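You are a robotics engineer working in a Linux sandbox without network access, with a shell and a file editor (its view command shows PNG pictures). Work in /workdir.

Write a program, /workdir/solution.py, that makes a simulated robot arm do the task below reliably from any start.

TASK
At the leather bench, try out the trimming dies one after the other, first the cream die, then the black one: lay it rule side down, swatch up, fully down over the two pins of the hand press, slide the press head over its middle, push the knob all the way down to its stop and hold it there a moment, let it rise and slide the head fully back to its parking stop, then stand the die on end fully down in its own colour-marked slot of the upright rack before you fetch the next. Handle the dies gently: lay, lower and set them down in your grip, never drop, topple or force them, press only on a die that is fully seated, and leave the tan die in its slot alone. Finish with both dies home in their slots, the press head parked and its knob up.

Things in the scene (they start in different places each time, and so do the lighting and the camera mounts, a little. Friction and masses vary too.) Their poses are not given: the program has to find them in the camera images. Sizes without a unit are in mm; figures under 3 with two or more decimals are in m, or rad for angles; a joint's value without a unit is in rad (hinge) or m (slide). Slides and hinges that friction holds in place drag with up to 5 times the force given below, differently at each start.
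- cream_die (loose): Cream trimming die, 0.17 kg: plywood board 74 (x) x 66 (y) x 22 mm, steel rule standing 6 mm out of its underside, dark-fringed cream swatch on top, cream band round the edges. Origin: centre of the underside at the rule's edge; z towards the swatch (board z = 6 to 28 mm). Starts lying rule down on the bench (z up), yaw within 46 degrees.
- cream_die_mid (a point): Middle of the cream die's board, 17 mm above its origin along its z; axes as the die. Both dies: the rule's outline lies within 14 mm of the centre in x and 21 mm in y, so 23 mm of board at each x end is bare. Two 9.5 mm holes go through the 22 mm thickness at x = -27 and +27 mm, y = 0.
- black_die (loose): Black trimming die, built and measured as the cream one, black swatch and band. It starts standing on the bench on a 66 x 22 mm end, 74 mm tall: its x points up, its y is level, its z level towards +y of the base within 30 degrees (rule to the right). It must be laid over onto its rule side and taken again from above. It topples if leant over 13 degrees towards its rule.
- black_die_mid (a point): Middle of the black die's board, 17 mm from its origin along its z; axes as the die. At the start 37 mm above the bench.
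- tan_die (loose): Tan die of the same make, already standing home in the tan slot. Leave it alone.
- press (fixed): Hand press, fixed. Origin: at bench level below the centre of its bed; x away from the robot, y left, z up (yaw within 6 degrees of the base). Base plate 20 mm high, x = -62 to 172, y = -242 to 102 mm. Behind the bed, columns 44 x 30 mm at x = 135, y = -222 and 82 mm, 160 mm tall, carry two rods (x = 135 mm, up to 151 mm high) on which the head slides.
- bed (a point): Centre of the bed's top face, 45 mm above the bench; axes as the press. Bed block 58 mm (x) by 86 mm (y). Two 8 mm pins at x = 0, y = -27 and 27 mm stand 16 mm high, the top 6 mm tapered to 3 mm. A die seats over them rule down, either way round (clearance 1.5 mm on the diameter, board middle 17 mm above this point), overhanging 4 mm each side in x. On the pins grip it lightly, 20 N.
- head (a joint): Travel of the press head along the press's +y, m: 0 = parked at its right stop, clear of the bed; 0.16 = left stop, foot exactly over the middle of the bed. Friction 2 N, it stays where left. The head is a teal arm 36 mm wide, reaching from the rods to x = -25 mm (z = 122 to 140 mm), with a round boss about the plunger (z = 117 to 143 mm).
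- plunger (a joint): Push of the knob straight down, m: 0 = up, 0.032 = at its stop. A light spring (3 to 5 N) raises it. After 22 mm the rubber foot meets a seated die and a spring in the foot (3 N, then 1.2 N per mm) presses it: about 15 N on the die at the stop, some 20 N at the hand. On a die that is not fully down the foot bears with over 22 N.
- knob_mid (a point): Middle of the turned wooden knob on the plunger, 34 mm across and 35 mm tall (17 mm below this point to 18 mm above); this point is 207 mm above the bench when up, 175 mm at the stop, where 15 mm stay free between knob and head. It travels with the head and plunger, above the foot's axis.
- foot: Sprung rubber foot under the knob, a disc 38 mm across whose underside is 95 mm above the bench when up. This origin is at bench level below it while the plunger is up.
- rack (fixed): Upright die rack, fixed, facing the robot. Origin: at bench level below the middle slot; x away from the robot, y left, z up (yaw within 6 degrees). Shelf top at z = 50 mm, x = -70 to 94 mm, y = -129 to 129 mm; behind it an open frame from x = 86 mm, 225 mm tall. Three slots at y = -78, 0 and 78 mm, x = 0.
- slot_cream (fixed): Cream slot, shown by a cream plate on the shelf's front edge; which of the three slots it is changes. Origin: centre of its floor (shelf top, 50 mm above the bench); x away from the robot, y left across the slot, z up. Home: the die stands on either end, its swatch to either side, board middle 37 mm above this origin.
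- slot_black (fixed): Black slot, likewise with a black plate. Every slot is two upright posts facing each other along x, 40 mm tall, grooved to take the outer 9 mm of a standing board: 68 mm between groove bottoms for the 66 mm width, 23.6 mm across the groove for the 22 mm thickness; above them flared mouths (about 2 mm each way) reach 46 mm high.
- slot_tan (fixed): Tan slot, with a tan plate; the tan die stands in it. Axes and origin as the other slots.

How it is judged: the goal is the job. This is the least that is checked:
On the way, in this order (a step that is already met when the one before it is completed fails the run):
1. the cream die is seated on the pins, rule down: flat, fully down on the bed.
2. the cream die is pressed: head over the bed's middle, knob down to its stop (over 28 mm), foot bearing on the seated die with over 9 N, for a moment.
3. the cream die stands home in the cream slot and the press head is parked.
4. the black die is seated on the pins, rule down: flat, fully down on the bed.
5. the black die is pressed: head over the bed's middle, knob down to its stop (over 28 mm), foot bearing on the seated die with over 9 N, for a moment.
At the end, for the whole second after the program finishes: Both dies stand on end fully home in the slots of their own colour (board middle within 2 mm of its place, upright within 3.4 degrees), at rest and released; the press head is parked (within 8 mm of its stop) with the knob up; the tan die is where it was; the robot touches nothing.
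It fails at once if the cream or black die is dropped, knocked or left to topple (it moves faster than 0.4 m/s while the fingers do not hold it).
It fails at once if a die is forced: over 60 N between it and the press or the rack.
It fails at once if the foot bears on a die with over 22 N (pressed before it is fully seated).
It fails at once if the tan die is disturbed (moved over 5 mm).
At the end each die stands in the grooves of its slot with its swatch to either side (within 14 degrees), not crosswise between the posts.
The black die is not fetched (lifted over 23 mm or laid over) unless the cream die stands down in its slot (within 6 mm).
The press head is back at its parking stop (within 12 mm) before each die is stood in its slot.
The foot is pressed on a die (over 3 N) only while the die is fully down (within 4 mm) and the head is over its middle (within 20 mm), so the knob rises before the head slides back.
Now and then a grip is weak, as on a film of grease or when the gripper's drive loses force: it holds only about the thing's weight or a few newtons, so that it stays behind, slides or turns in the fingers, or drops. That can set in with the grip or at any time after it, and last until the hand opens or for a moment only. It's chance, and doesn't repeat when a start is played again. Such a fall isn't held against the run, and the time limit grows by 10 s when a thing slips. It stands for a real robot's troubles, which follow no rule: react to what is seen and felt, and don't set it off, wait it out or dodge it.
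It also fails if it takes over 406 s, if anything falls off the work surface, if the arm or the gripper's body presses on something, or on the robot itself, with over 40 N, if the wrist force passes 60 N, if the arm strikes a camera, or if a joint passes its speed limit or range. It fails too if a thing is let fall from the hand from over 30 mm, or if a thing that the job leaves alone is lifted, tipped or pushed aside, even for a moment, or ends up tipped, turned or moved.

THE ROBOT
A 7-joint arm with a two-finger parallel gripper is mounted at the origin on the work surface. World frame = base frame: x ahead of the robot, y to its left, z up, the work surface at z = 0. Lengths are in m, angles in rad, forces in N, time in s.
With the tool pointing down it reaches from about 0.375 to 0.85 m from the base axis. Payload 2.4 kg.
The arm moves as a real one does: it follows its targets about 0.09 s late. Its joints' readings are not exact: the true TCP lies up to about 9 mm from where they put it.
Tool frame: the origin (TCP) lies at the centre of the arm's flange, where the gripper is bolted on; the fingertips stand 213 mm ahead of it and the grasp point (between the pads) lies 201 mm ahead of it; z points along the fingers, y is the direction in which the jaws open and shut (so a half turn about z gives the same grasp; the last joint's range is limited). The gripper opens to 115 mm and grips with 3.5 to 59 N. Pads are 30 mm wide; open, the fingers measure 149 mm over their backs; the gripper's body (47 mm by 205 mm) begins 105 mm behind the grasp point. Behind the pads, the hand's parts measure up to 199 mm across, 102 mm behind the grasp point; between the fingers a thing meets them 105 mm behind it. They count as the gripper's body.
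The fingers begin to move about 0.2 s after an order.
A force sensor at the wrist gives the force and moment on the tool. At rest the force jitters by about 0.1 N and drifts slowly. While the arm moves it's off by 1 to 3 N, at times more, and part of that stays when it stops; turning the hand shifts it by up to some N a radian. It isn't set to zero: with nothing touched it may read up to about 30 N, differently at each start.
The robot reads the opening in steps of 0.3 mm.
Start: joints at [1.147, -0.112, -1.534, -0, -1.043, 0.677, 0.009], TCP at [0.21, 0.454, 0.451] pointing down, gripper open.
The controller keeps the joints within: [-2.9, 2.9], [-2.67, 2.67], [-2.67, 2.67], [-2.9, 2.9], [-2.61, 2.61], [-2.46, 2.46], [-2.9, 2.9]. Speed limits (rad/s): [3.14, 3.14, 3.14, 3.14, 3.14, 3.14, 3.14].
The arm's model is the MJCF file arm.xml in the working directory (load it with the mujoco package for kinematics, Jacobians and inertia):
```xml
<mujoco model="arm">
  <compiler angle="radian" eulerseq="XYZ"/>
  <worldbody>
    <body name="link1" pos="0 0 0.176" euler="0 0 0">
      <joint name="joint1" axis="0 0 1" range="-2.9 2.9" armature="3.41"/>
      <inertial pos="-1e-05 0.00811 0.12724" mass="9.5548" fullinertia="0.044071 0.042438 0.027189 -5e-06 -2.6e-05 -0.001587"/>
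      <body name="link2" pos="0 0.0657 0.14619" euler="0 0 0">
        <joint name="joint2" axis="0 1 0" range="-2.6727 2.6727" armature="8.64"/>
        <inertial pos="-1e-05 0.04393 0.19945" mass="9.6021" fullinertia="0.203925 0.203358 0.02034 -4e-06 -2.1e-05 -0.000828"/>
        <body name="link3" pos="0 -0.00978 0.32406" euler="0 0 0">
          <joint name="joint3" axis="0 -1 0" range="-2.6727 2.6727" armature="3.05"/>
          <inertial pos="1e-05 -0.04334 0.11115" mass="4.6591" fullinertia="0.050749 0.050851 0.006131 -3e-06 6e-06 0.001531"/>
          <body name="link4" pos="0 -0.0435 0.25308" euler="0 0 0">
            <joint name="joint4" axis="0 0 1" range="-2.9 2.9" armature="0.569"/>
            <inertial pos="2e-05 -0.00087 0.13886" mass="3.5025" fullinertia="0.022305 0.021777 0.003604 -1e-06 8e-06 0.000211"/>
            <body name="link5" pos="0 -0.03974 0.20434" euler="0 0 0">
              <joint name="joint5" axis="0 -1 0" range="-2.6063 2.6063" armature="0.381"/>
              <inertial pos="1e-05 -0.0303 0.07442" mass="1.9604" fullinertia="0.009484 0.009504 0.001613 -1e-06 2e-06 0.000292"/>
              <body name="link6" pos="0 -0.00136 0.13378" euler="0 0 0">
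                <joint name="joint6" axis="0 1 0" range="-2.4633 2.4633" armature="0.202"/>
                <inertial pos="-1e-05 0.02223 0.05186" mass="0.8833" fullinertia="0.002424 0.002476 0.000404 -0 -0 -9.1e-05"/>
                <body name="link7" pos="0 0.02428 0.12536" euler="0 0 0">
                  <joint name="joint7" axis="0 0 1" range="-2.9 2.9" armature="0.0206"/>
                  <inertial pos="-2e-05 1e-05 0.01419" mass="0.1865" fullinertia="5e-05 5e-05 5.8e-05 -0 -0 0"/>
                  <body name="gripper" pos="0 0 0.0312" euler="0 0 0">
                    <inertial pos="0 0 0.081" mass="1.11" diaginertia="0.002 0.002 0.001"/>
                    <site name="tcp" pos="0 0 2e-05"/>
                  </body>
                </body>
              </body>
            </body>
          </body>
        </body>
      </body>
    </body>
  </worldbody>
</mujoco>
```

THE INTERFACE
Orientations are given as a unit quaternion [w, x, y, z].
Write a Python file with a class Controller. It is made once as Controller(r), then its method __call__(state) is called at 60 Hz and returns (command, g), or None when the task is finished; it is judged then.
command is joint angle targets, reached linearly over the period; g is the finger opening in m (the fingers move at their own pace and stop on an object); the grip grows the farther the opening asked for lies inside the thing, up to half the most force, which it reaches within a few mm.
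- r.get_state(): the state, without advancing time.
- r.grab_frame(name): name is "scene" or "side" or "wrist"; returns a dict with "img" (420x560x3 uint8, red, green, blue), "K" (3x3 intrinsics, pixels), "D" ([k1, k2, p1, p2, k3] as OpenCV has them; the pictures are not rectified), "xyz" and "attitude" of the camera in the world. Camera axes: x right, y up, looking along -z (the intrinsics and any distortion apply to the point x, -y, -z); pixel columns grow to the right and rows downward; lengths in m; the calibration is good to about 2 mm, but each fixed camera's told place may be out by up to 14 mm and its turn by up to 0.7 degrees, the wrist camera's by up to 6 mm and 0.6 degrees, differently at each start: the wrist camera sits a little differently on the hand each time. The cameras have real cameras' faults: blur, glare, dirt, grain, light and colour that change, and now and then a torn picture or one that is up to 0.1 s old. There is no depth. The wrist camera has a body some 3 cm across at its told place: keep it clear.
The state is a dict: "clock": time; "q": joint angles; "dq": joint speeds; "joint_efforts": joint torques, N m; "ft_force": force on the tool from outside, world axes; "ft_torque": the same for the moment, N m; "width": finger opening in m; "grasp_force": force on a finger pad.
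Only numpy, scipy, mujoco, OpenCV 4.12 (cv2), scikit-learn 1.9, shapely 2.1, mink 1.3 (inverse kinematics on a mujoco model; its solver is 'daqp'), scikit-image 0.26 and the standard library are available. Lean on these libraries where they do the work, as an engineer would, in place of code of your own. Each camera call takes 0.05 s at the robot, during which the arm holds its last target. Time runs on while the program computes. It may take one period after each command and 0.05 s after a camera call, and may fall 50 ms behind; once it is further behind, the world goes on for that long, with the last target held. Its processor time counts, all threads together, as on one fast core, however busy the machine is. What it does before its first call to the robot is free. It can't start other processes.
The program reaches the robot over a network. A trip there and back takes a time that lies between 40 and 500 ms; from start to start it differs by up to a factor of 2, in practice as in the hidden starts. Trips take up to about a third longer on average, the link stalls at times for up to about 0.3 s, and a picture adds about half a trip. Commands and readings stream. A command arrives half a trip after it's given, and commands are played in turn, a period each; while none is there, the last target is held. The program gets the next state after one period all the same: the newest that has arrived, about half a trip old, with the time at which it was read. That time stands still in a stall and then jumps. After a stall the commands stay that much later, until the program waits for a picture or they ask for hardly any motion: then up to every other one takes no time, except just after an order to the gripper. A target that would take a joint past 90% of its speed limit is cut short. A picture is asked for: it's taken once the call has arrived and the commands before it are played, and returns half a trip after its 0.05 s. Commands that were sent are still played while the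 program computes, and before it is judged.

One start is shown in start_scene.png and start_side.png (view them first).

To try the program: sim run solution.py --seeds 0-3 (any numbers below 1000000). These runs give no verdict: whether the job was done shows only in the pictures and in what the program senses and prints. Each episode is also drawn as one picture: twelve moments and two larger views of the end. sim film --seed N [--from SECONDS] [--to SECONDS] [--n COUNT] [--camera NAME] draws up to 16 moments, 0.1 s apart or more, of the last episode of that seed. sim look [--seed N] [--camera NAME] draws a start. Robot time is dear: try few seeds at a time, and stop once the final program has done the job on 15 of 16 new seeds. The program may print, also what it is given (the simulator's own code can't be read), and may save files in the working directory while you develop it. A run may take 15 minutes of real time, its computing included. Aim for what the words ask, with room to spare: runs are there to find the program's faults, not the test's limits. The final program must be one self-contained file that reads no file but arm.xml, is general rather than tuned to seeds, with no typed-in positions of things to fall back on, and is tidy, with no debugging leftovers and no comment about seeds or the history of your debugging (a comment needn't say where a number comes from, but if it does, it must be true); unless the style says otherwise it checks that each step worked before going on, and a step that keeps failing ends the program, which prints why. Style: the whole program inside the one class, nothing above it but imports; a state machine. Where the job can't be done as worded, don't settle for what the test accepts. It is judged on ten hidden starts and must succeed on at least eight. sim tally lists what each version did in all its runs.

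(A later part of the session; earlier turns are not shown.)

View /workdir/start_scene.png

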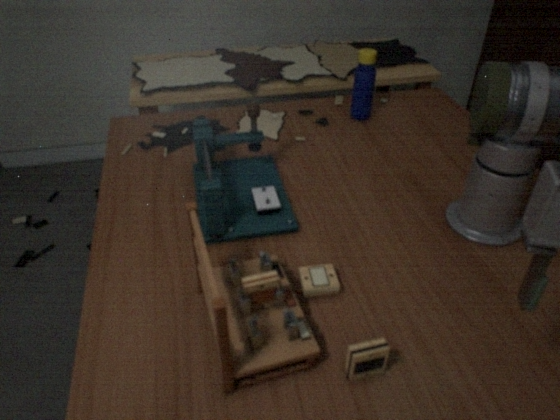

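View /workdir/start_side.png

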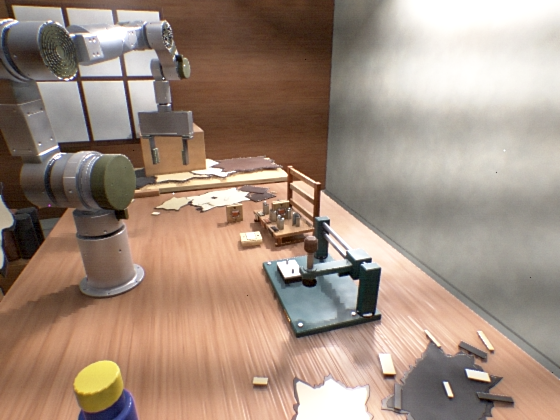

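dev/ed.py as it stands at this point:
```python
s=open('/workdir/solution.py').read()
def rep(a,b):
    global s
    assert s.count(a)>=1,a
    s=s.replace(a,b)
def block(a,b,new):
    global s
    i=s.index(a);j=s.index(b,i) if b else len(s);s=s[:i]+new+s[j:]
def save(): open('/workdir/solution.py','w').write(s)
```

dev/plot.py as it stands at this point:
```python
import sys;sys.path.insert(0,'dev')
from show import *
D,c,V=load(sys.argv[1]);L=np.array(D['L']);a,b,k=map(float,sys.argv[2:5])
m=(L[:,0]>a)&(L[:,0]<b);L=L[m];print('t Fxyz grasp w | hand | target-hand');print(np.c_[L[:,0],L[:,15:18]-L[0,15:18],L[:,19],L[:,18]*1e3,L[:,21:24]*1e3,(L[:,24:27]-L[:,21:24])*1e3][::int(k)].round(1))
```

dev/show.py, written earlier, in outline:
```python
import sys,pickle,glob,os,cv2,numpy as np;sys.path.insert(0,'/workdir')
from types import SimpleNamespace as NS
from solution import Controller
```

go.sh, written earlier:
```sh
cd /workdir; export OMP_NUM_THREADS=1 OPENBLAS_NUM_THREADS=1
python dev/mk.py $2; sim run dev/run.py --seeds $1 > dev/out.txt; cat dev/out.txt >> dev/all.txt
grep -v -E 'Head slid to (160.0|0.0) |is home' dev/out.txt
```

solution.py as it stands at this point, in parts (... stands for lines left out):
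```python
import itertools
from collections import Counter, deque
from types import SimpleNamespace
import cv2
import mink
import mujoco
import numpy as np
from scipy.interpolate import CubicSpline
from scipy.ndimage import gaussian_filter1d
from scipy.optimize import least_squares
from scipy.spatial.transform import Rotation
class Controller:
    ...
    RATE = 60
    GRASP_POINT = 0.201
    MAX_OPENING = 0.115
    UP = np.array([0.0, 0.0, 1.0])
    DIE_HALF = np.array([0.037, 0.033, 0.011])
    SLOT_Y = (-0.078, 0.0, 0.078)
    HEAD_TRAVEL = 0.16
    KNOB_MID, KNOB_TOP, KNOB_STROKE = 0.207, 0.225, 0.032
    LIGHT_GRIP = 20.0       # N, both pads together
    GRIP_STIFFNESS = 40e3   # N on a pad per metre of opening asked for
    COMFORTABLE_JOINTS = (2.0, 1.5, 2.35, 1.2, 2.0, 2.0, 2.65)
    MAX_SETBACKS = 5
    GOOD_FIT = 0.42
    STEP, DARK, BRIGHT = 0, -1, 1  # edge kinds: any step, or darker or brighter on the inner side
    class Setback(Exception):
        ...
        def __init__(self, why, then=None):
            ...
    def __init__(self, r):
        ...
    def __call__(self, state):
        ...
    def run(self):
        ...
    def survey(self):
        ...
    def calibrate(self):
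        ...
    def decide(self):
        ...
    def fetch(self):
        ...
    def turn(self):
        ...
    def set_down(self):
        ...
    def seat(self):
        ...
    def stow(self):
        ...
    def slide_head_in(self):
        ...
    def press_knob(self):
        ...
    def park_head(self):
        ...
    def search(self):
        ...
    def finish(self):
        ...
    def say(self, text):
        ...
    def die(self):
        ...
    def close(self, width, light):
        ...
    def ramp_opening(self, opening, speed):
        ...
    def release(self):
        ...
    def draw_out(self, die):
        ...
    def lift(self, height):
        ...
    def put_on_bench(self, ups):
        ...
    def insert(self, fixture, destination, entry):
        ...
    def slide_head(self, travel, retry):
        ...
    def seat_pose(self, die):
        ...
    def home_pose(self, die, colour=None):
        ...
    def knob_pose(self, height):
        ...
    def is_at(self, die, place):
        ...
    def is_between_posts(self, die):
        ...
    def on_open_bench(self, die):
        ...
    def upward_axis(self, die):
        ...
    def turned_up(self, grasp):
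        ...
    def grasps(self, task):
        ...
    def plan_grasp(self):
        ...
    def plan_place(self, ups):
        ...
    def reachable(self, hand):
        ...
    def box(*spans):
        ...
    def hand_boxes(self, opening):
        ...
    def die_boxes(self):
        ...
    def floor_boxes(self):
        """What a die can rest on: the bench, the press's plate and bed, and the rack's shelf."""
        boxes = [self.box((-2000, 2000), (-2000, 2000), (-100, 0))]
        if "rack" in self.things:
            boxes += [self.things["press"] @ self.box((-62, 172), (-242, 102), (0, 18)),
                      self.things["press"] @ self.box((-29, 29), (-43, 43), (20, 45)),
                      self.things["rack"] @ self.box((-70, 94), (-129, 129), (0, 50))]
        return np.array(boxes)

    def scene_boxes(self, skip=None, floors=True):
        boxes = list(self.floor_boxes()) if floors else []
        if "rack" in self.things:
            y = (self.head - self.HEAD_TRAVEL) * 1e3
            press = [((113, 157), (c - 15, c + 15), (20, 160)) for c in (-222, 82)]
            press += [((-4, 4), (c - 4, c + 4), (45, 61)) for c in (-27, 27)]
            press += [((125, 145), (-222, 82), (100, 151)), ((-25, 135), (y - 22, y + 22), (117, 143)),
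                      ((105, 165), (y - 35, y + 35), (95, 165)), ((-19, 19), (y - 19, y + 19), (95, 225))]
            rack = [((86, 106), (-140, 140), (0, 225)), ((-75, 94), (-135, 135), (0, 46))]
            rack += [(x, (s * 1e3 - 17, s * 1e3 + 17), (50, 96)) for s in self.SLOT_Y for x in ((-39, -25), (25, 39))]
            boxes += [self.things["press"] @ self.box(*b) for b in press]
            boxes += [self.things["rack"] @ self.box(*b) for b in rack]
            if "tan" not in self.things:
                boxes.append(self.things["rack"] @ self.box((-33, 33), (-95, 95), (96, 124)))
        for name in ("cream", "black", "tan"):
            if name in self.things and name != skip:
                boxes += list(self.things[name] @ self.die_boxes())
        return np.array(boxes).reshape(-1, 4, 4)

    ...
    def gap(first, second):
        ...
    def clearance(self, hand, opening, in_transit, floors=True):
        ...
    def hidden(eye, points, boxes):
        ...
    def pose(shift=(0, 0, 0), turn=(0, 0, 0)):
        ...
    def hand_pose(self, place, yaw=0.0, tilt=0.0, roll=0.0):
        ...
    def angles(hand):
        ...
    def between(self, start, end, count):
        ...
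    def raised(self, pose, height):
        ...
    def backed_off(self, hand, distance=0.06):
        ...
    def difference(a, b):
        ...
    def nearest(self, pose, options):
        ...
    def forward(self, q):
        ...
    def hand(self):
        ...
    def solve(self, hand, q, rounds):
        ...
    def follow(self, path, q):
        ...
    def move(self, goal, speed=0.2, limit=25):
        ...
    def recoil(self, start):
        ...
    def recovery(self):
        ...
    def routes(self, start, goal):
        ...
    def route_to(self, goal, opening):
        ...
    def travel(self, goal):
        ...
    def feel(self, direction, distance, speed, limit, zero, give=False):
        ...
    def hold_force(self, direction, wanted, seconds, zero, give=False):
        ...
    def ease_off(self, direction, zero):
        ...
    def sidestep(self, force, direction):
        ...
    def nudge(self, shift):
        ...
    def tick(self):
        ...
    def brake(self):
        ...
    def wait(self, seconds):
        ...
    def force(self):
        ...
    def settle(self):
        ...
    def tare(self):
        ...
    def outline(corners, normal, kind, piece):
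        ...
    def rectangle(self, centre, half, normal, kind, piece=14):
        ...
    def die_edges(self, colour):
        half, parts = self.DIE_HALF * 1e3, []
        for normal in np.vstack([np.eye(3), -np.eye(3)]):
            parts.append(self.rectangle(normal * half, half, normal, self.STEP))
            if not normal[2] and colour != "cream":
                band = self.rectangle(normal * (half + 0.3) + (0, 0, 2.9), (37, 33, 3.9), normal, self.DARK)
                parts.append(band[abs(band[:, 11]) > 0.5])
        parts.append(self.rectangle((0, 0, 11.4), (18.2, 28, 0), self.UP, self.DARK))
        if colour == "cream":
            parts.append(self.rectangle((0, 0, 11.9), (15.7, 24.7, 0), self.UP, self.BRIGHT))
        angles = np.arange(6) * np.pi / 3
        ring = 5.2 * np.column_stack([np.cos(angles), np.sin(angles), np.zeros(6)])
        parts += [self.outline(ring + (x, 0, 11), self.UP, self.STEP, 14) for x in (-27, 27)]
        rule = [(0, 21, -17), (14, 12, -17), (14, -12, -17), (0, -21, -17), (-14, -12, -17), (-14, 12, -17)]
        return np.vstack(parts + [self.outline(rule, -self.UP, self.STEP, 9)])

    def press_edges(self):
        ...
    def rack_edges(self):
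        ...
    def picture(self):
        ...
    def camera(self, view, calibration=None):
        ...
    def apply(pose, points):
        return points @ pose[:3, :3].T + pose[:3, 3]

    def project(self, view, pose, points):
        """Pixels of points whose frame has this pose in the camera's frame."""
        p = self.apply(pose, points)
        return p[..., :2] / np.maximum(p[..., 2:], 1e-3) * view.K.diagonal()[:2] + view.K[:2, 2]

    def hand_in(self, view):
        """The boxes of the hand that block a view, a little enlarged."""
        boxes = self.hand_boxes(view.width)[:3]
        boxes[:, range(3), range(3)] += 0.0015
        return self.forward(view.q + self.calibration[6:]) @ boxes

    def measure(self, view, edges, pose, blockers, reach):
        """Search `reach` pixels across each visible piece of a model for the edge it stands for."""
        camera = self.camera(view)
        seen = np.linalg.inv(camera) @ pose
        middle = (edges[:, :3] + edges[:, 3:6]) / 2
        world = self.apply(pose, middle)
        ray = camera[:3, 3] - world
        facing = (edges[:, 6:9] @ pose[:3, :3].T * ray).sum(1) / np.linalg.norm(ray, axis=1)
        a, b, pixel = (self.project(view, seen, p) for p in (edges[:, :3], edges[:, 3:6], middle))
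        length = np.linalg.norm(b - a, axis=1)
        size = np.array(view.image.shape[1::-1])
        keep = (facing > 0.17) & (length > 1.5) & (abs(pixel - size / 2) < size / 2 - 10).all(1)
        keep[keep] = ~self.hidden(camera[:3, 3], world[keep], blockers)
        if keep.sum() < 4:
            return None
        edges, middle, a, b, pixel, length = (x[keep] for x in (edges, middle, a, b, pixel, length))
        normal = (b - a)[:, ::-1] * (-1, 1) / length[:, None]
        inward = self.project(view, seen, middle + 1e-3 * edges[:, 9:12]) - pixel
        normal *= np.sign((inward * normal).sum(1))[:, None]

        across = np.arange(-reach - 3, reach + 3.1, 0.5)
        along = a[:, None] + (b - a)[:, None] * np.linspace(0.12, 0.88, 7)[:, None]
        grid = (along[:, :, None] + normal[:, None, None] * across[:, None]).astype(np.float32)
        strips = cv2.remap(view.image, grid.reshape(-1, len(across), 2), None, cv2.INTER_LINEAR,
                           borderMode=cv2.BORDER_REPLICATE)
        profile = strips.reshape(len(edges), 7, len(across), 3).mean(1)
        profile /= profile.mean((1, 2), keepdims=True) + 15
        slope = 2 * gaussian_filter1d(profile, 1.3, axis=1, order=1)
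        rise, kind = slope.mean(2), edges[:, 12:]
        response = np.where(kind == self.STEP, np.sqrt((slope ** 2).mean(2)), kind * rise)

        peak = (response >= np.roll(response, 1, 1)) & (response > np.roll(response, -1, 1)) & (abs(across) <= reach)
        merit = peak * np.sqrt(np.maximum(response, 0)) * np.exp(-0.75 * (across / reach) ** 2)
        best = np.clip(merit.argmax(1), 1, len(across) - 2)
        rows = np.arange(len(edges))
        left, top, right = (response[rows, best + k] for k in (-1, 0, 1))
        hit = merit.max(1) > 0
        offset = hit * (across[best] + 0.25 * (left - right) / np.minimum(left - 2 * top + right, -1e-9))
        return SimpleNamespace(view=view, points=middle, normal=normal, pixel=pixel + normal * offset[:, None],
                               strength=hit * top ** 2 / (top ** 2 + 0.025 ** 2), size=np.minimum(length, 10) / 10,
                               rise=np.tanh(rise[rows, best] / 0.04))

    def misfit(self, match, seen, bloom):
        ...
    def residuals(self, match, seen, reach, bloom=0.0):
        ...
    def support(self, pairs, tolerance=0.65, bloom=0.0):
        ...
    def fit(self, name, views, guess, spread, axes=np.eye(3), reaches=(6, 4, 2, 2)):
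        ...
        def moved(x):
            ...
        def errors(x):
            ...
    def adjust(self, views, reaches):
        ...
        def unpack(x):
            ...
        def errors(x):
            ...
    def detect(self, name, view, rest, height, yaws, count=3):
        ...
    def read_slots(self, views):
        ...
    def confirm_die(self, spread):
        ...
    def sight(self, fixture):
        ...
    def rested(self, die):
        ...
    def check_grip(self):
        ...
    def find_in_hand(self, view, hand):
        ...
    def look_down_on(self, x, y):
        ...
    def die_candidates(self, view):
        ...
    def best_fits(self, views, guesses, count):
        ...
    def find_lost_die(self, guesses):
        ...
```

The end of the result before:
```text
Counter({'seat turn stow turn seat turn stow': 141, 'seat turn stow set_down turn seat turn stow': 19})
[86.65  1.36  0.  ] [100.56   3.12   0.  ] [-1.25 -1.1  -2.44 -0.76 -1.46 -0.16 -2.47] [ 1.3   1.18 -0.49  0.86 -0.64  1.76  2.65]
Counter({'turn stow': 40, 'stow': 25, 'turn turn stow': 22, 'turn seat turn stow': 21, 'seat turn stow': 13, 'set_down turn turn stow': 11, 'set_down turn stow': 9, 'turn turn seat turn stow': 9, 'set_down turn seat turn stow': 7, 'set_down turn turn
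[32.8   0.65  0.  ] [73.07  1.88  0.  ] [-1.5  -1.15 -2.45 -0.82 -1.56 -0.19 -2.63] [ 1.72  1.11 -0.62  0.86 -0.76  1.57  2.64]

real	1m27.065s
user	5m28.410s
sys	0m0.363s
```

```bash
cd /workdir; export OMP_NUM_THREADS=1 OPENBLAS_NUM_THREADS=1; python - <<'E'
import sys;sys.path.insert(0,'dev')
from ed import *
rep('''        boxes = list(self.floor_boxes()) if floors else []
''','''        boxes = [self.box((-170, 170), (-170, 170), (0, 430))]  # the robot's own column and shoulder
        boxes += list(self.floor_boxes()) if floors else []
''')
rep("return np.array(boxes).reshape(-1, 4, 4)","return np.array(boxes)")
save()
E
python dev/plan.py 100 | cut -c1-250; time bash dev/go.sh 3,5,6,7
```

```text
Counter({'seat turn stow turn seat turn stow': 87, 'seat turn stow set_down turn seat turn stow': 13})
[86.76  1.41  0.  ] [97.37  3.09  0.  ] [-1.14 -1.06 -2.3  -0.76 -1.46  0.   -2.47] [ 1.26  1.18 -0.49  0.9  -0.64  1.76  2.65]
Counter({'turn stow': 26, 'stow': 18, 'turn turn stow': 13, 'turn seat turn stow': 11, 'seat turn stow': 8, 'set_down turn seat turn stow': 7, 'set_down turn stow': 6, 'set_down turn turn stow': 6, 'turn turn seat turn stow': 4, 'set_down turn turn s
[31.87  0.51  0.  ] [63.61  1.42  0.  ] [-1.5  -1.1  -2.35 -0.86 -1.53 -0.03 -2.63] [ 1.71  1.09 -0.62  0.84 -0.76  1.57  2.58]
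seed 3: ran (274.44 s, 5.73 s of it while the program computed)
  peaks (forces smoothed over 0.04 s; joint_speed as a share of its limit): {'wrist_N': 31.79, 'joint_speed': 0.59}
  printed:
    id 7636656
    [ 49.1 s] The die stopped +0.3 mm from fully down.
    [ 74.2 s] Knob pushed 31.1 mm with 32 N.
    [108.9 s] The die met the bench -0.2 mm from the expected height.
    [132.2 s] The die stopped +2.1 mm from fully down.
    [143.9 s] fetch: the die slipped in the fingers
    [150.2 s] set_down: the die slipped in the fingers
    [158.4 s] The die met the bench -1.0 mm from the expected height.
    [184.4 s] The die stopped +1.1 mm from fully down.
    [210.3 s] Knob pushed 31.1 mm with 30 N.
    [245.2 s] The die met the bench -0.4 mm from the expected height.
    [268.4 s] The die stopped +0.7 mm from fully down.
    [273.0 s] Both dies are tried out and home, and the press is parked.
seed 5: stopped at 147.05 s: the force at the wrist passed 60 N (147.05 s, 6.35 s of it while the program computed)
  peaks (forces smoothed over 0.04 s; joint_speed as a share of its limit): {'wrist_N': 60.06, 'joint_speed': 0.6}
  printed:
    id 7662164
    [ 47.8 s] The die stopped -0.1 mm from fully down.
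    [ 74.1 s] Knob pushed 31.2 mm with 30 N.
    [109.1 s] The die met the bench -0.3 mm from the expected height.
    [122.8 s] stow: the die slipped in the fingers
    [128.0 s] set_down: the die slipped in the fingers
    [135.1 s] The die met the bench +23.1 mm from the expected height.
    [139.5 s] set_down: the die is not flat on the bench
    [141.6 s] set_down: the die slipped in the fingers
seed 6: ran (271.78 s, 4.24 s of it while the program computed)
  peaks (forces smoothed over 0.04 s; joint_speed as a share of its limit): {'wrist_N': 31.22, 'joint_speed': 0.6}
  printed:
    id 7703590
    [ 46.6 s] The die stopped +0.5 mm from fully down.
    [ 72.9 s] Knob pushed 31.5 mm with 31 N.
    [107.5 s] The die met the bench -0.4 mm from the expected height.
    [130.7 s] The die stopped +0.5 mm from fully down.
    [153.3 s] The die met the bench +0.8 mm from the expected height.
    [179.7 s] The die stopped +0.8 mm from fully down.
    [205.9 s] Knob pushed 31.4 mm with 30 N.
    [240.3 s] The die met the bench -0.3 mm from the expected height.
    [265.5 s] The die stopped +0.9 mm from fully down.
    [270.3 s] Both dies are tried out and home, and the press is parked.
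seed 7: ran (292.87 s, 4.53 s of it while the program computed)
  peaks (forces smoothed over 0.04 s; joint_speed as a share of its limit): {'wrist_N': 30.43, 'joint_speed': 0.6}
  printed:
    id 7785574
    [ 46.0 s] The die stopped +0.9 mm from fully down.
    [ 72.3 s] Knob pushed 30.9 mm with 30 N.
    [106.5 s] The die met the bench -0.3 mm from the expected height.
    [131.1 s] The die stopped +0.4 mm from fully down.
    [151.0 s] The die met the bench +0.7 mm from the expected height.
    [173.9 s] The die met the bench +0.5 mm from the expected height.
    [200.4 s] The die stopped +1.1 mm from fully down.
    [227.0 s] Knob pushed 30.9 mm with 30 N.
    [261.5 s] The die met the bench -0.3 mm from the expected height.
    [286.5 s] The die stopped +0.7 mm from fully down.
    [291.4 s] Both dies are tried out and home, and the press is parked.
seed 3 drawn, picture: /workdir/pics/film_21_3.png
seed 5 drawn, picture: /workdir/pics/film_21_5.png
seed 6 drawn, picture: /workdir/pics/film_21_6.png
seed 7 drawn, picture: /workdir/pics/film_21_7.png
4 run

real	3m18.246s
user	0m0.049s
sys	0m0.000s
```

```bash
cd /workdir; python dev/show.py 7662164 | tail -n +14; python dev/show.py 7636656 | sed -n '22,36p'; python dev/show.py 7636656 'range(23,29)'; cp pics/a.png pics/b.png; python dev/show.py 7662164 'range(19,25)'; python dev/plot.py 7662164 116 141 25; sim film --seed 5 --from 116 --to 147 --n 16 --camera side
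```

View /workdir/pics/a.png

View /workdir/pics/b.png

```text
  93.2     confirm v15 0.78 d=[0.1 0.1 0.7] turn 0.2
  98.5     grip v16 [0.83, 0.83, 2] d=[-0.5  0.1  0.1] rot [-0.   0.   0.1] F=9.1 w=66.0 g=65.8
 102.7     grip v17 [0.77, 0.77, 2] d=[-0.2 -0.   0. ] rot [ 0.  -0.2  0. ] F=9.1 w=66.0 g=65.8
 109.1 The die met the bench -0.3 mm from the expected height.
 111.5     confirm v18 0.82 d=[-0.7 -1.1  0.2] turn 0.2
 111.5     decide cream fetch stow
 114.1     confirm v19 0.67 d=[0.5 0.8 0.1] turn 0.4
 119.3     grip v20 [0.59, 0.54, 2] d=[-0.3  0.1 -0.2] rot [ 0.   0.6 -0.1] F=29.5 w=21.8 g=19.0
 122.8     grip v21 [0.45, 0.47, 14] d=[  1.4  -0.4 -11.2] rot [-0.2 48.7  0.1] F=29.5 w=21.8 g=19.0
 122.8 stow: the die slipped in the fingers
 128.0     grip v22 [0.38, 0.44, 14] d=[-0.6  0.1 -6.7] rot [  0.1 -58.5   0. ] F=29.5 w=21.8 g=19.0
 128.0 set_down: the die slipped in the fingers
 131.1     grip v23 [0.43, 0.44, 14] d=[ 0.1 -0.4  0.1] rot [ 0.1 -0.6 -1.3] F=29.5 w=21.8 g=19.0
 123.3     grip v21 [0.68, 0.68, 2] d=[ 0.  -0.3  0.2] rot [ 0.1 -0.2 -0.5] F=29.5 w=21.8 g=19.0
 132.2 The die stopped +2.1 mm from fully down.
 136.1     confirm v22 0.61 d=[-0.   0.5  0.1] turn 0.3
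 136.1 The cream die is home.
 136.1     decide black decide stow
 136.2     decide black fetch turn
 138.7     confirm v23 0.68 d=[-1.2 -0.7  0.9] turn 0.2
 143.9     grip v24 [0.26, 0.4, 14] d=[-20.8   0.   12.7] rot [ 0.1 -2.5  0. ] F=6.8 w=66.0 g=63.0
 143.9 fetch: the die slipped in the fingers
 150.2     grip v25 [0.42, 0.49, 14] d=[-3.9 -0.2  6. ] rot [0.  0.9 0.2] F=29.5 w=65.5 g=63.0
 150.2 set_down: the die slipped in the fingers
 152.1     grip v26 [0.79, 0.79, 2] d=[-0.4  0.3  0.2] rot [-0.   0.1 -0.1] F=29.5 w=65.5 g=63.0
 158.4 The die met the bench -1.0 mm from the expected height.
 160.9     confirm v27 0.79 d=[-0.2 -0.3  0.2] turn 0.1
 160.9     decide black fetch seat
t Fxyz grasp w | hand | target-hand
[[ 116.     0.     0.     0.     0.    27.4  385.3 -107.2   66.5   -0.1    0.1    0. ]
 [ 116.4   -0.1   -0.4   -0.7   29.5   21.8  385.3 -107.3   66.4   -0.     0.1    0.1]
 [ 116.8   -0.1   -0.4   -0.2   29.5   21.8  385.3 -107.3   66.4   -0.     0.1    0.1]
 [ 117.2    0.3   -0.8   -0.2   29.5   21.8  385.3 -107.3   66.4   -0.     0.1    0.1]
 [ 117.6   -0.1   -0.6   -0.6   29.5   21.8  385.3 -107.3   66.4   -0.     0.1    4.3]
 [ 118.1    0.2   -1.    -2.2   29.5   21.8  384.6 -107.    70.7    0.7   -0.2    6.3]
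 [ 118.5   -0.    -0.1   -2.4   29.5   21.8  385.2 -107.2   78.7    0.     0.     8. ]
 [ 118.9   -0.1   -0.4   -1.6   29.5   21.8  386.3 -107.5   91.9   -1.1    0.3   -0.4]
 [ 119.6    0.4   -0.5   -2.3   29.5   21.8  385.3 -107.2   91.9   -0.1    0.    46.9]
 [ 120.    -0.    -1.    -0.5   29.5   21.8  387.3 -107.8  169.4   -1.6    1.1    7.8]
 [ 120.5   -0.6   -0.8   -2.1   29.5   21.8  385.8 -103.8  177.3   21.7   20.1   -0.1]
 [ 120.9   -0.7   -0.9   -1.9   29.5   21.8  420.2  -69.7  177.    48.    49.8    0.2]
 [ 121.3   -0.2   -0.2   -2.5   29.5   21.8  483.    -2.6  176.1   58.    59.4    1.2]
 [ 121.7   -0.3   -0.2   -2.5   29.5   21.8  552.5   72.   174.3   34.9   33.6    3. ]
 [ 122.1    0.4   -0.2   -1.6   29.5   21.8  591.7  111.6  175.4    4.3    3.     1.8]
 [ 123.4   -0.4   -0.    -2.    29.5   21.8  595.9  114.8  177.2    0.1   -0.2    3.2]
 [ 123.9    0.5    0.    -3.    29.5   21.8  596.8  115.   184.8   -1.4   -0.6   12.4]
 [ 124.3   -0.     0.5   -1.5   29.5   21.8  589.8  113.4  199.6  -39.2  -19.8   -2.4]
 [ 124.7    0.4   -0.7   -2.3   29.5   21.8  523.3   80.3  198.9  -67.1  -30.5   -1.7]
 [ 125.1   -0.4   -1.9   -3.3   29.5   21.8  436.8   38.3  196.6  -25.4   -9.3    0.6]
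 [ 125.6    0.9   -0.4   -2.9   29.5   21.8  412.5   29.   197.7   -1.7   -0.3  -29.2]
 [ 125.9    1.3   -1.1   -2.7   29.5   21.8  410.3   29.1  145.9    0.5   -0.4  -70.9]
 [ 126.4    2.6   -0.5   10.9   29.5   21.8  407.    28.8   71.3    3.8   -0.1   -5.4]
 [ 126.8    3.1   -1.4   14.7   29.5   21.8  406.6   29.    71.1    4.3   -0.2   -5.2]
 [ 127.2    2.9   -1.5   14.6   29.5   21.8  406.6   29.    71.1    4.3   -0.2   -5.2]
 [ 128.6    3.    -1.3   14.5   29.5   21.8  406.6   29.    71.1    3.9   -0.1   -5.1]
 [ 129.     2.7    0.8   31.    29.5   21.8  401.7   30.4   72.     2.3    0.5   -4.6]
 [ 129.5   -3.5    0.8   12.2   29.5   21.8  398.4   32.8   71.9    2.6   -1.    -3.8]
 [ 129.9   -3.4    1.2   17.1   29.5   21.8  398.    33.3   71.4    3.1   -1.5   -3.3]
 [ 130.3   -3.4    1.3   17.1   29.5   21.8  398.    33.3   71.4    3.    -1.5   -3.3]
 [ 130.7   -3.7    1.6   17.    29.5   21.8  398.    33.3   71.4    3.    -1.5   -3.3]
 [ 131.9   -3.5    1.4   17.1   29.5   21.8  398.    33.4   71.4    3.3   -1.2   -5.3]
 [ 132.3   -3.5    1.8   33.9   29.5   21.8  398.4   33.6   71.2    2.9   -1.4   -5.1]
 [ 132.7   -3.6    1.9   33.6   29.5   21.8  398.4   33.6   71.2    2.9   -1.4   -5.1]]
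picture: /workdir/pics/part_0_5.png
Traceback (most recent call last):
  File "/workdir/dev/show.py", line 16, in <module>
    v=V[i];fs=[f for f in D['F'] if i in f[1]];x0,y0,w,h,S=(0,0,560,420,1) if full else (165,130,200,190,2)
      ~^^^
IndexError: list index out of range
```

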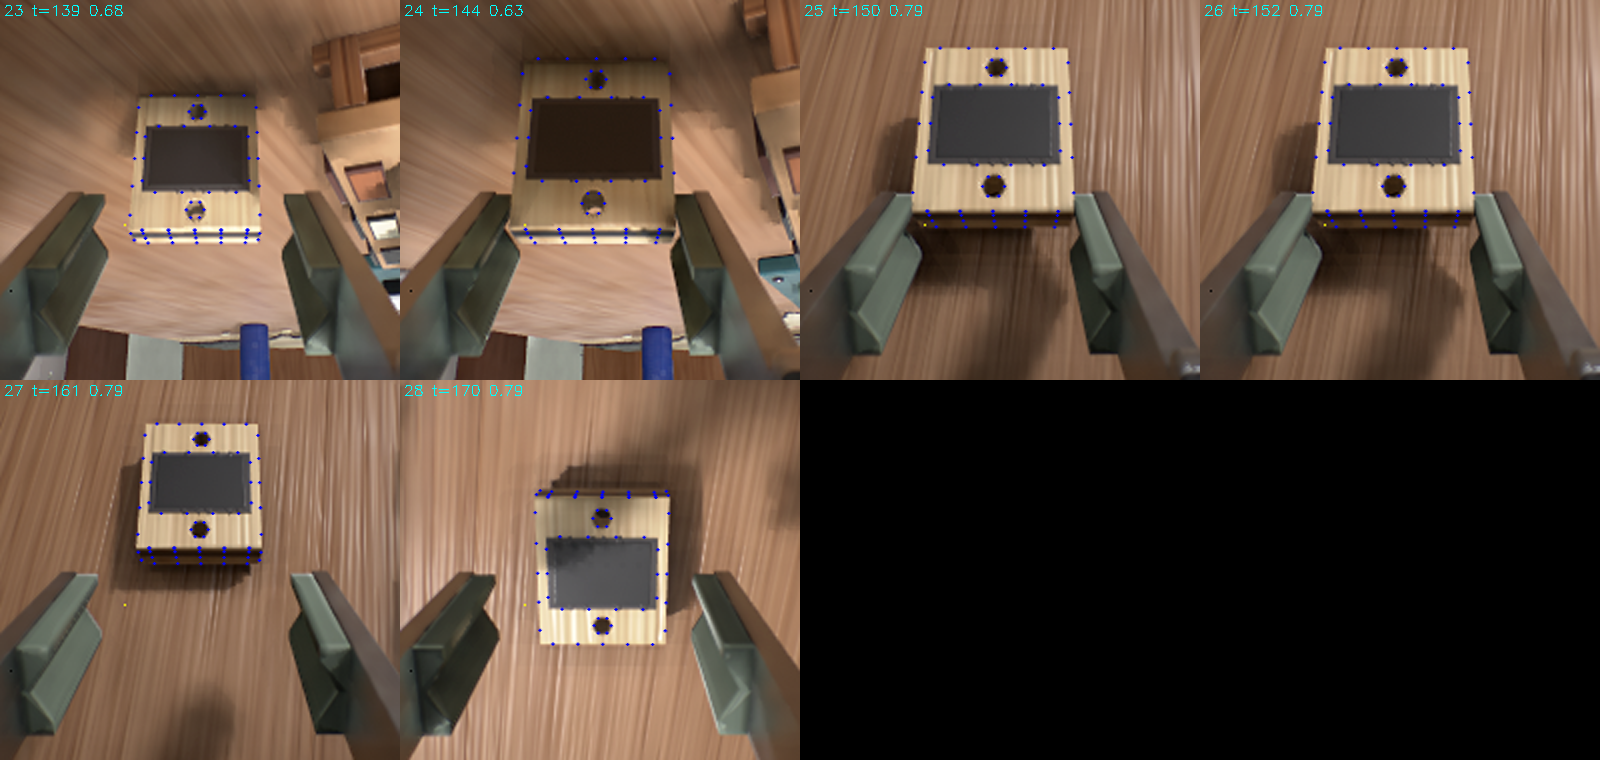

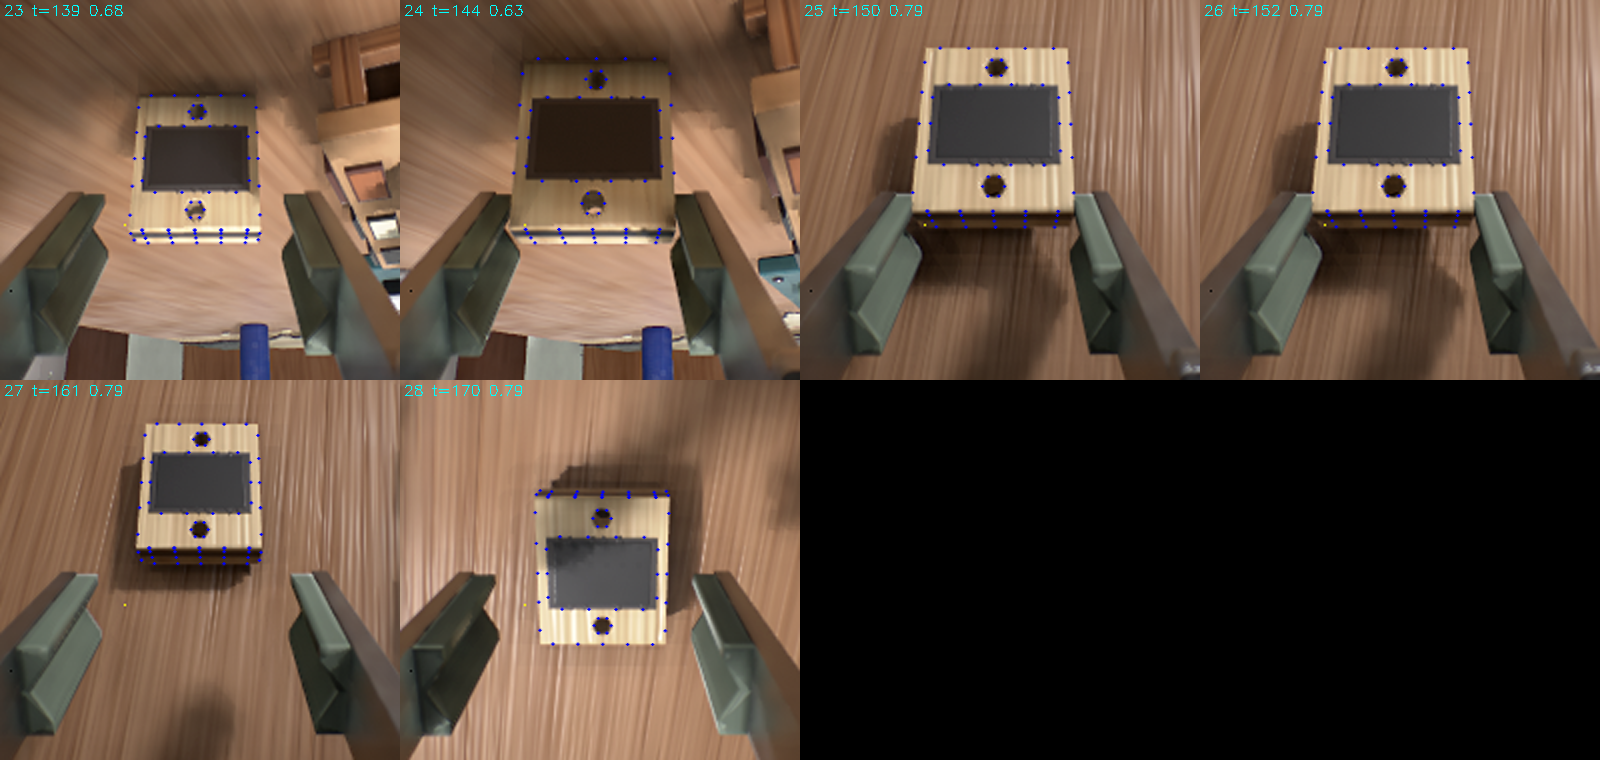

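```bash
cd /workdir; python dev/show.py 7662164 'range(19,24)'; python dev/plot.py 7636656 140 148 12; python -c "
import sys;sys.path.insert(0,'dev')
from show import *
D,c,V=load('7662164')
cv2.imwrite('pics/b.png',np.hstack([cv2.resize(V[i].image[165:315,210:310].astype('u1'),None,fx=4,fy=4,interpolation=cv2.INTER_CUBIC) for i in(20,21,22,23)])[...,::-1])"
```

View /workdir/pics/a.png

View /workdir/pics/b.png

```text
t Fxyz grasp w | hand | target-hand
[[140.    0.    0.    0.    0.   76.  475.1 318.6  59.3  -3.8  -7.8  -7.3]
 [140.2   0.2  -0.4  -0.4   0.   76.  471.5 311.2  52.6  -0.2  -0.4  -0.6]
 [140.4  -0.1  -0.   -0.2   0.   76.  471.4 310.9  52.1  -0.1  -0.1  -0.1]
 [140.6   0.2  -0.2  -0.2   0.   69.7 471.4 310.9  52.1  -0.1  -0.1  -0.1]
 [140.8   0.2  -0.1  -0.1   0.   67.1 471.3 310.8  52.1   0.    0.1  -0.1]
 [141.    0.3   0.1   0.2  29.5  65.8 471.4 310.8  52.1  -0.1   0.   -0.1]
 [141.2   0.5  -0.3   0.    6.8  66.  471.4 310.8  52.1  -0.1   0.   -0.1]
 [141.4   0.6  -0.1  -0.1   6.8  66.  471.4 310.8  52.1  -0.1   0.   -0.1]
 [141.6   0.5   0.    0.    6.8  66.  471.4 310.8  52.1  -0.1   0.   -0.1]
 [141.8   0.3  -0.1  -0.1   6.8  66.  471.4 310.8  52.1  -0.1   0.   -0.1]
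 [142.    0.3  -0.2   0.1   6.8  66.  471.4 310.8  52.1  -0.1   0.    0.9]
 [142.2   0.3  -0.1   0.4   6.8  66.  471.4 310.8  52.1  -0.1   0.    3.9]
 [142.4   0.1  -0.4  -1.3   6.8  66.  471.3 310.8  53.   -0.   -0.    6. ]
 [142.6   0.5  -0.4  -0.7   6.8  66.  471.6 311.3  56.5  -0.3  -0.4   5.5]
 [142.8   0.2  -0.4  -0.8   6.8  66.  471.1 311.1  59.7   0.2  -0.3   5.3]
 [143.   -0.3  -0.2  -0.7   6.8  66.  470.9 310.8  63.1   0.4  -0.    6.7]
 [143.2   0.6  -0.1  -1.4   6.8  66.  471.1 310.4  65.6   0.2   0.4  11.3]
 [143.4  -0.    0.1  -0.5   6.8  66.  471.1 309.9  74.5   0.2   0.9   2.5]
 [144.7   0.2  -0.4  -0.6   6.8  66.  471.4 310.9  77.6  -0.1  -0.1  -0.6]
 [144.9   0.4  -0.3  -0.6   6.8  66.  471.4 310.9  77.6  -0.2  -0.3  -0.6]
 [145.1   0.4  -0.4  -0.7   6.8  66.  471.4 310.9  77.6  -0.8  -1.3  -0.6]
 [145.3  -0.1   0.3  -0.3   6.8  66.  471.1 309.8  76.2  -1.8  -2.4   0.8]
 [145.5   0.3  -0.4  -0.8   6.8  66.  471.1 308.1  76.4  -4.   -4.3   0.6]
 [145.7   0.1   0.3  -0.4   6.8  66.  469.  305.8  77.1  -5.1  -7.3  -0.1]
 [145.9   0.7  -0.   -0.2   6.8  66.  466.  301.4  77.6  -6.1  -9.8  -0.6]
 [146.1   0.4  -0.3  -0.6   6.8  66.  461.7 297.4  77.9  -6.9 -14.3  -0.9]
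 [146.3   0.3   0.1  -0.9   6.8  66.  457.3 291.5  78.6  -8.1 -17.9  -1.6]
 [146.5   0.8   0.3  -1.1   6.8  66.  451.4 281.5  79.5  -8.5 -18.4  -2.5]
 [146.7   0.6  -0.5  -0.7   6.8  65.8 445.7 272.   80.   -9.4 -20.   -3. ]
 [146.9   0.4   0.9  -1.9  29.5  65.5 439.  260.7  80.7  -9.4 -19.9  -3.7]
 [147.1   0.2  -0.1  -0.9  29.5  65.5 432.5 249.3  81.5  -9.5 -19.5  -4.5]
 [147.3  -0.2   0.9  -1.2  29.5  65.5 426.4 239.   81.8  -9.6 -19.6  -4.8]
 [147.5   0.1  -0.3  -0.9  29.5  65.5 419.1 226.2  81.7  -7.8 -16.2  -4.7]
 [147.7  -0.6   0.3  -0.4  29.5  65.5 413.9 217.   81.4  -7.5 -15.2  -4.4]
 [147.9  -0.   -0.1  -1.3  29.5  65.5 409.6 206.   80.8  -7.2 -10.8  -3.8]]
```

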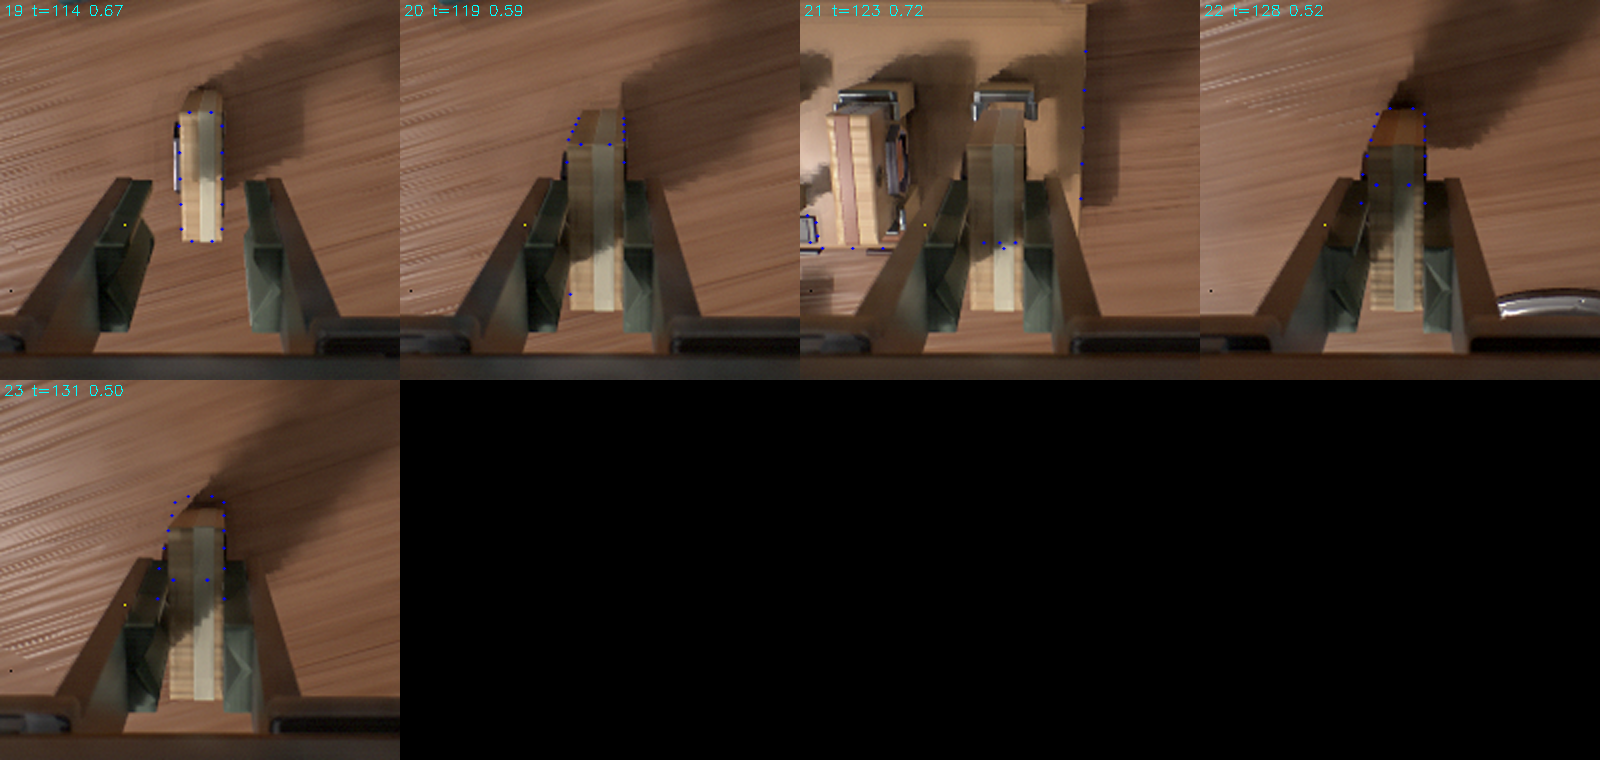

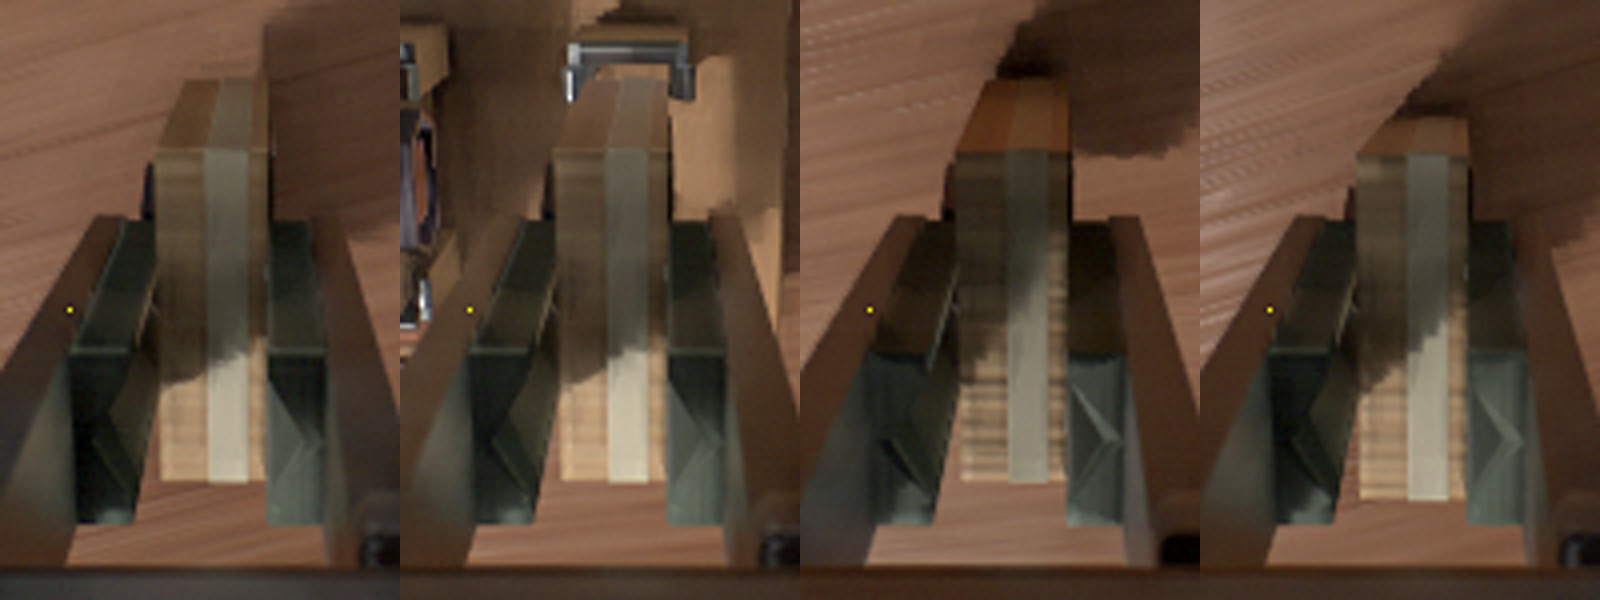

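```bash
cd /workdir; export OMP_NUM_THREADS=1 OPENBLAS_NUM_THREADS=1; python - <<'E'
import sys;sys.path.insert(0,'dev')
from ed import *
rep('''            if not normal[2] and colour != "cream":
                band = self.rectangle(normal * (half + 0.3) + (0, 0, 2.9), (37, 33, 3.9), normal, self.DARK)
''','''            if not normal[2]:
                kind = self.STEP if colour == "cream" else self.DARK
                band = self.rectangle(normal * (half + 0.3) + (0, 0, 2.9), (37, 33, 3.9), normal, kind)
''')
block("    def hand_in(","    def measure",'''    def hand_in(self, view):
        """The parts of the hand that block a view: the fingers, a little enlarged, and the body."""
        fingers = self.hand_boxes(view.width)[:2]
        fingers[:, range(3), range(3)] += 0.001
        body = self.box((-23.5, 23.5), (-103, 103), (-201, -105))
        return self.forward(view.q + self.calibration[6:]) @ np.array([*fingers, body])

''')
rep("facing > 0.17","facing > 0.11")
rep('''        profile /= profile''','''        burnt_out = profile[:, len(across) // 2 - 3:len(across) // 2 + 4].mean(2).min(1) > 242
        profile /= profile''')
rep("size=np.minimum(length, 10) / 10,\n                               rise=np.tanh(rise[rows, best] / 0.04))","rise=np.tanh(rise[rows, best] / 0.04),\n                               size=np.minimum(length, 10) / np.where(burnt_out, 40, 10))")
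save()
E
cat > dev/hand.py <<'E'
import sys;sys.path.insert(0,'dev')
from show import *
from multiprocessing import Pool
def one(id):
    D,c,V=load(id);out=[]
    for i,v in enumerate(V):
        if i<11:continue
        c.things=v.things;c.head=v.head;c.to_do=[v.die];h=c.forward(v.q+c.calibration[6:])
        if v.grip is None:
            p,s=c.fit(v.die,[v],v.things[v.die],(3,3,1,.7,.7,3));out.append('%d:c%.2f'%(i,s));continue
        c.grip=v.grip
        p,s=c.fit(v.die,[v],h@v.grip,(2,1,.7,.5,.7,1.5),h[:3,:3]);a=c.fit(v.die,[v],p,(5,1,5,.5,8,1),h[:3,:3],(8,5,3,2));b=c.find_in_hand(v,h)
        f=lambda x:'%.2f'%x[1]+('' if np.dot(c.difference(x[0],p),(1,.04))<.004 else '(!%.0f,%.0f)'%tuple(np.multiply(c.difference(x[0],p),(1e3,57))))
        out.append('%d:%.2f/%s/%s'%(i,s,f(a),f(b)))
    return id+' '+' '.join(out)
print('\n'.join(Pool(4).map(one,sys.argv[1:])))
E
python dev/hand.py 7662164 7636656 7703590 7785574 543427 471495 473429 8240182
```

```text
7662164 11:c0.75 12:0.68/0.68/0.69 13:0.71/0.68/0.72 14:c0.75 15:c0.77 16:0.80/0.79/0.80 17:0.80/0.80/0.80 18:c0.77 19:c0.69 20:0.70/0.71/0.71 21:0.62/0.64(!6,6)/0.63(!6,9) 22:0.46/0.49(!6,1)/0.59(!15,59) 23:0.46/0.49/0.69(!20,20)
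7636656 11:c0.77 12:0.77/0.74/0.79 13:0.68/0.70/0.80 14:c0.73 15:c0.79 16:0.80/0.80/0.81 17:0.80/0.80/0.80 18:c0.76 19:c0.76 20:0.71/0.73/0.73 21:0.77/0.77/0.77 22:c0.71 23:c0.68 24:0.24/0.40(!4,10)/0.65(!24,6) 25:0.42/0.49(!3,9)/0.79(!7,1) 26:0.79/0.79/0.79 27:c0.79 28:c0.78 29:0.73/0.74/0.74 30:0.72/0.72/0.72 31:c0.73 32:c0.73 33:0.68/0.71/0.71 34:0.74/0.74/0.74 35:c0.77 36:c0.77 37:0.71/0.73/0.73 38:0.76/0.77/0.77 39:c0.75
7703590 11:c0.75 12:0.74/0.75/0.75 13:0.79/0.79/0.79 14:c0.80 15:c0.81 16:0.78/0.77/0.78 17:0.76/0.76/0.76 18:c0.69 19:c0.63 20:0.68/0.68(!3,1)/0.69(!4,1) 21:0.70/0.70/0.70 22:c0.68 23:c0.75 24:0.69/0.69/0.72 25:0.82/0.82/0.82 26:c0.77 27:c0.74 28:0.69/0.69/0.69 29:0.72/0.73/0.72 30:c0.74 31:c0.72 32:0.75/0.72/0.75 33:0.72/0.71/0.72 34:c0.79 35:c0.65 36:0.65/0.63(!5,2)/0.67 37:0.59/0.60/0.66(!4,11) 38:c0.72
7785574 11:c0.68 12:0.80/0.80/0.80 13:0.74/0.75/0.75 14:c0.75 15:c0.75 16:0.79/0.79/0.79 17:0.79/0.79/0.79 18:c0.73 19:c0.76 20:0.74/0.75/0.75 21:0.70/0.71/0.72 22:c0.77 23:c0.66 24:0.73/0.75/0.74 25:0.67/0.72(!7,2)/0.72(!7,2) 26:c0.73 27:c0.79 28:0.75/0.75/0.75 29:0.81/0.81/0.83 30:c0.80 31:c0.75 32:0.73/0.73/0.74 33:0.71/0.71/0.72 34:c0.79 35:c0.78 36:0.69/0.70/0.70 37:0.74/0.74/0.74 38:c0.83 39:c0.77 40:0.75/0.78/0.78 41:0.79/0.79/0.79 42:c0.81
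543427 11:c0.74 12:0.73/0.73/0.73 13:0.68/0.65/0.68 14:c0.70 15:c0.74 16:0.76/0.76/0.76 17:0.74/0.74/0.74 18:c0.65 19:c0.71 20:0.71/0.72/0.72 21:0.70/0.64(!7,3)/0.70 22:0.64/0.65(!8,4)/0.69(!4,2) 23:c0.72 24:c0.60 25:0.62/0.67/0.75 26:0.78/0.78/0.78 27:c0.80 28:c0.75 29:0.64/0.64/0.64 30:0.67/0.67/0.67 31:c0.69 32:c0.75 33:0.74/0.75/0.76 34:0.68/0.69/0.68 35:c0.65 36:c0.74 37:0.75/0.76/0.76 38:0.71/0.72/0.72 39:c0.74
471495 11:c0.78 12:0.71/0.71/0.72 13:0.79/0.79/0.79 14:c0.75 15:c0.79 16:0.82/0.82/0.82 17:0.67/0.67/0.69 18:c0.64 19:c0.67 20:0.60/0.60/0.62(!7,4) 21:0.60/0.61/0.61 22:c0.70 23:c0.75 24:0.74/0.74/0.75 25:0.80/0.80/0.80 26:c0.82 27:c0.83 28:0.72/0.73/0.74 29:0.73/0.73/0.73 30:c0.78 31:c0.76 32:0.75/0.75/0.75 33:0.65/0.51(!6,0)/0.62 34:c0.66 35:c0.78 36:0.68/0.72/0.72 37:0.65/0.67/0.71 38:c0.72
473429 11:c0.77 12:0.71/0.72/0.73 13:0.69/0.70/0.71 14:c0.78 15:c0.80 16:0.79/0.79/0.79 17:0.78/0.78/0.78 18:c0.74 19:c0.73 20:0.70/0.68/0.71 21:0.67/0.66/0.68(!4,91) 22:c0.71 23:c0.76 24:0.70/0.70/0.70 25:0.69/0.70/0.70 26:c0.76 27:c0.80 28:0.69/0.70/0.71 29:0.76/0.76/0.76 30:c0.75 31:c0.75 32:0.75/0.70/0.82 33:0.76/0.77/0.77 34:c0.81 35:c0.77 36:0.77/0.77/0.77 37:0.73/0.73/0.73 38:c0.76
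8240182 11:c0.69 12:0.75/0.75/0.75 13:0.76/0.76/0.76 14:c0.63 15:c0.73 16:0.73/0.74/0.74 17:0.74/0.75/0.75 18:c0.66 19:c0.61 20:0.64/0.65/0.64 21:0.58/0.51(!5,3)/0.58 22:c0.55 23:c0.57 24:0.64/0.63/0.64 25:0.78/0.78/0.78 26:c0.77 27:c0.76 28:0.70/0.70/0.70 29:0.75/0.75/0.75 30:c0.69 31:c0.73 32:0.68/0.69/0.69 33:0.72/0.73/0.73 34:c0.69 35:c0.70 36:0.72/0.72/0.72 37:0.69/0.68/0.69 38:c0.61
```

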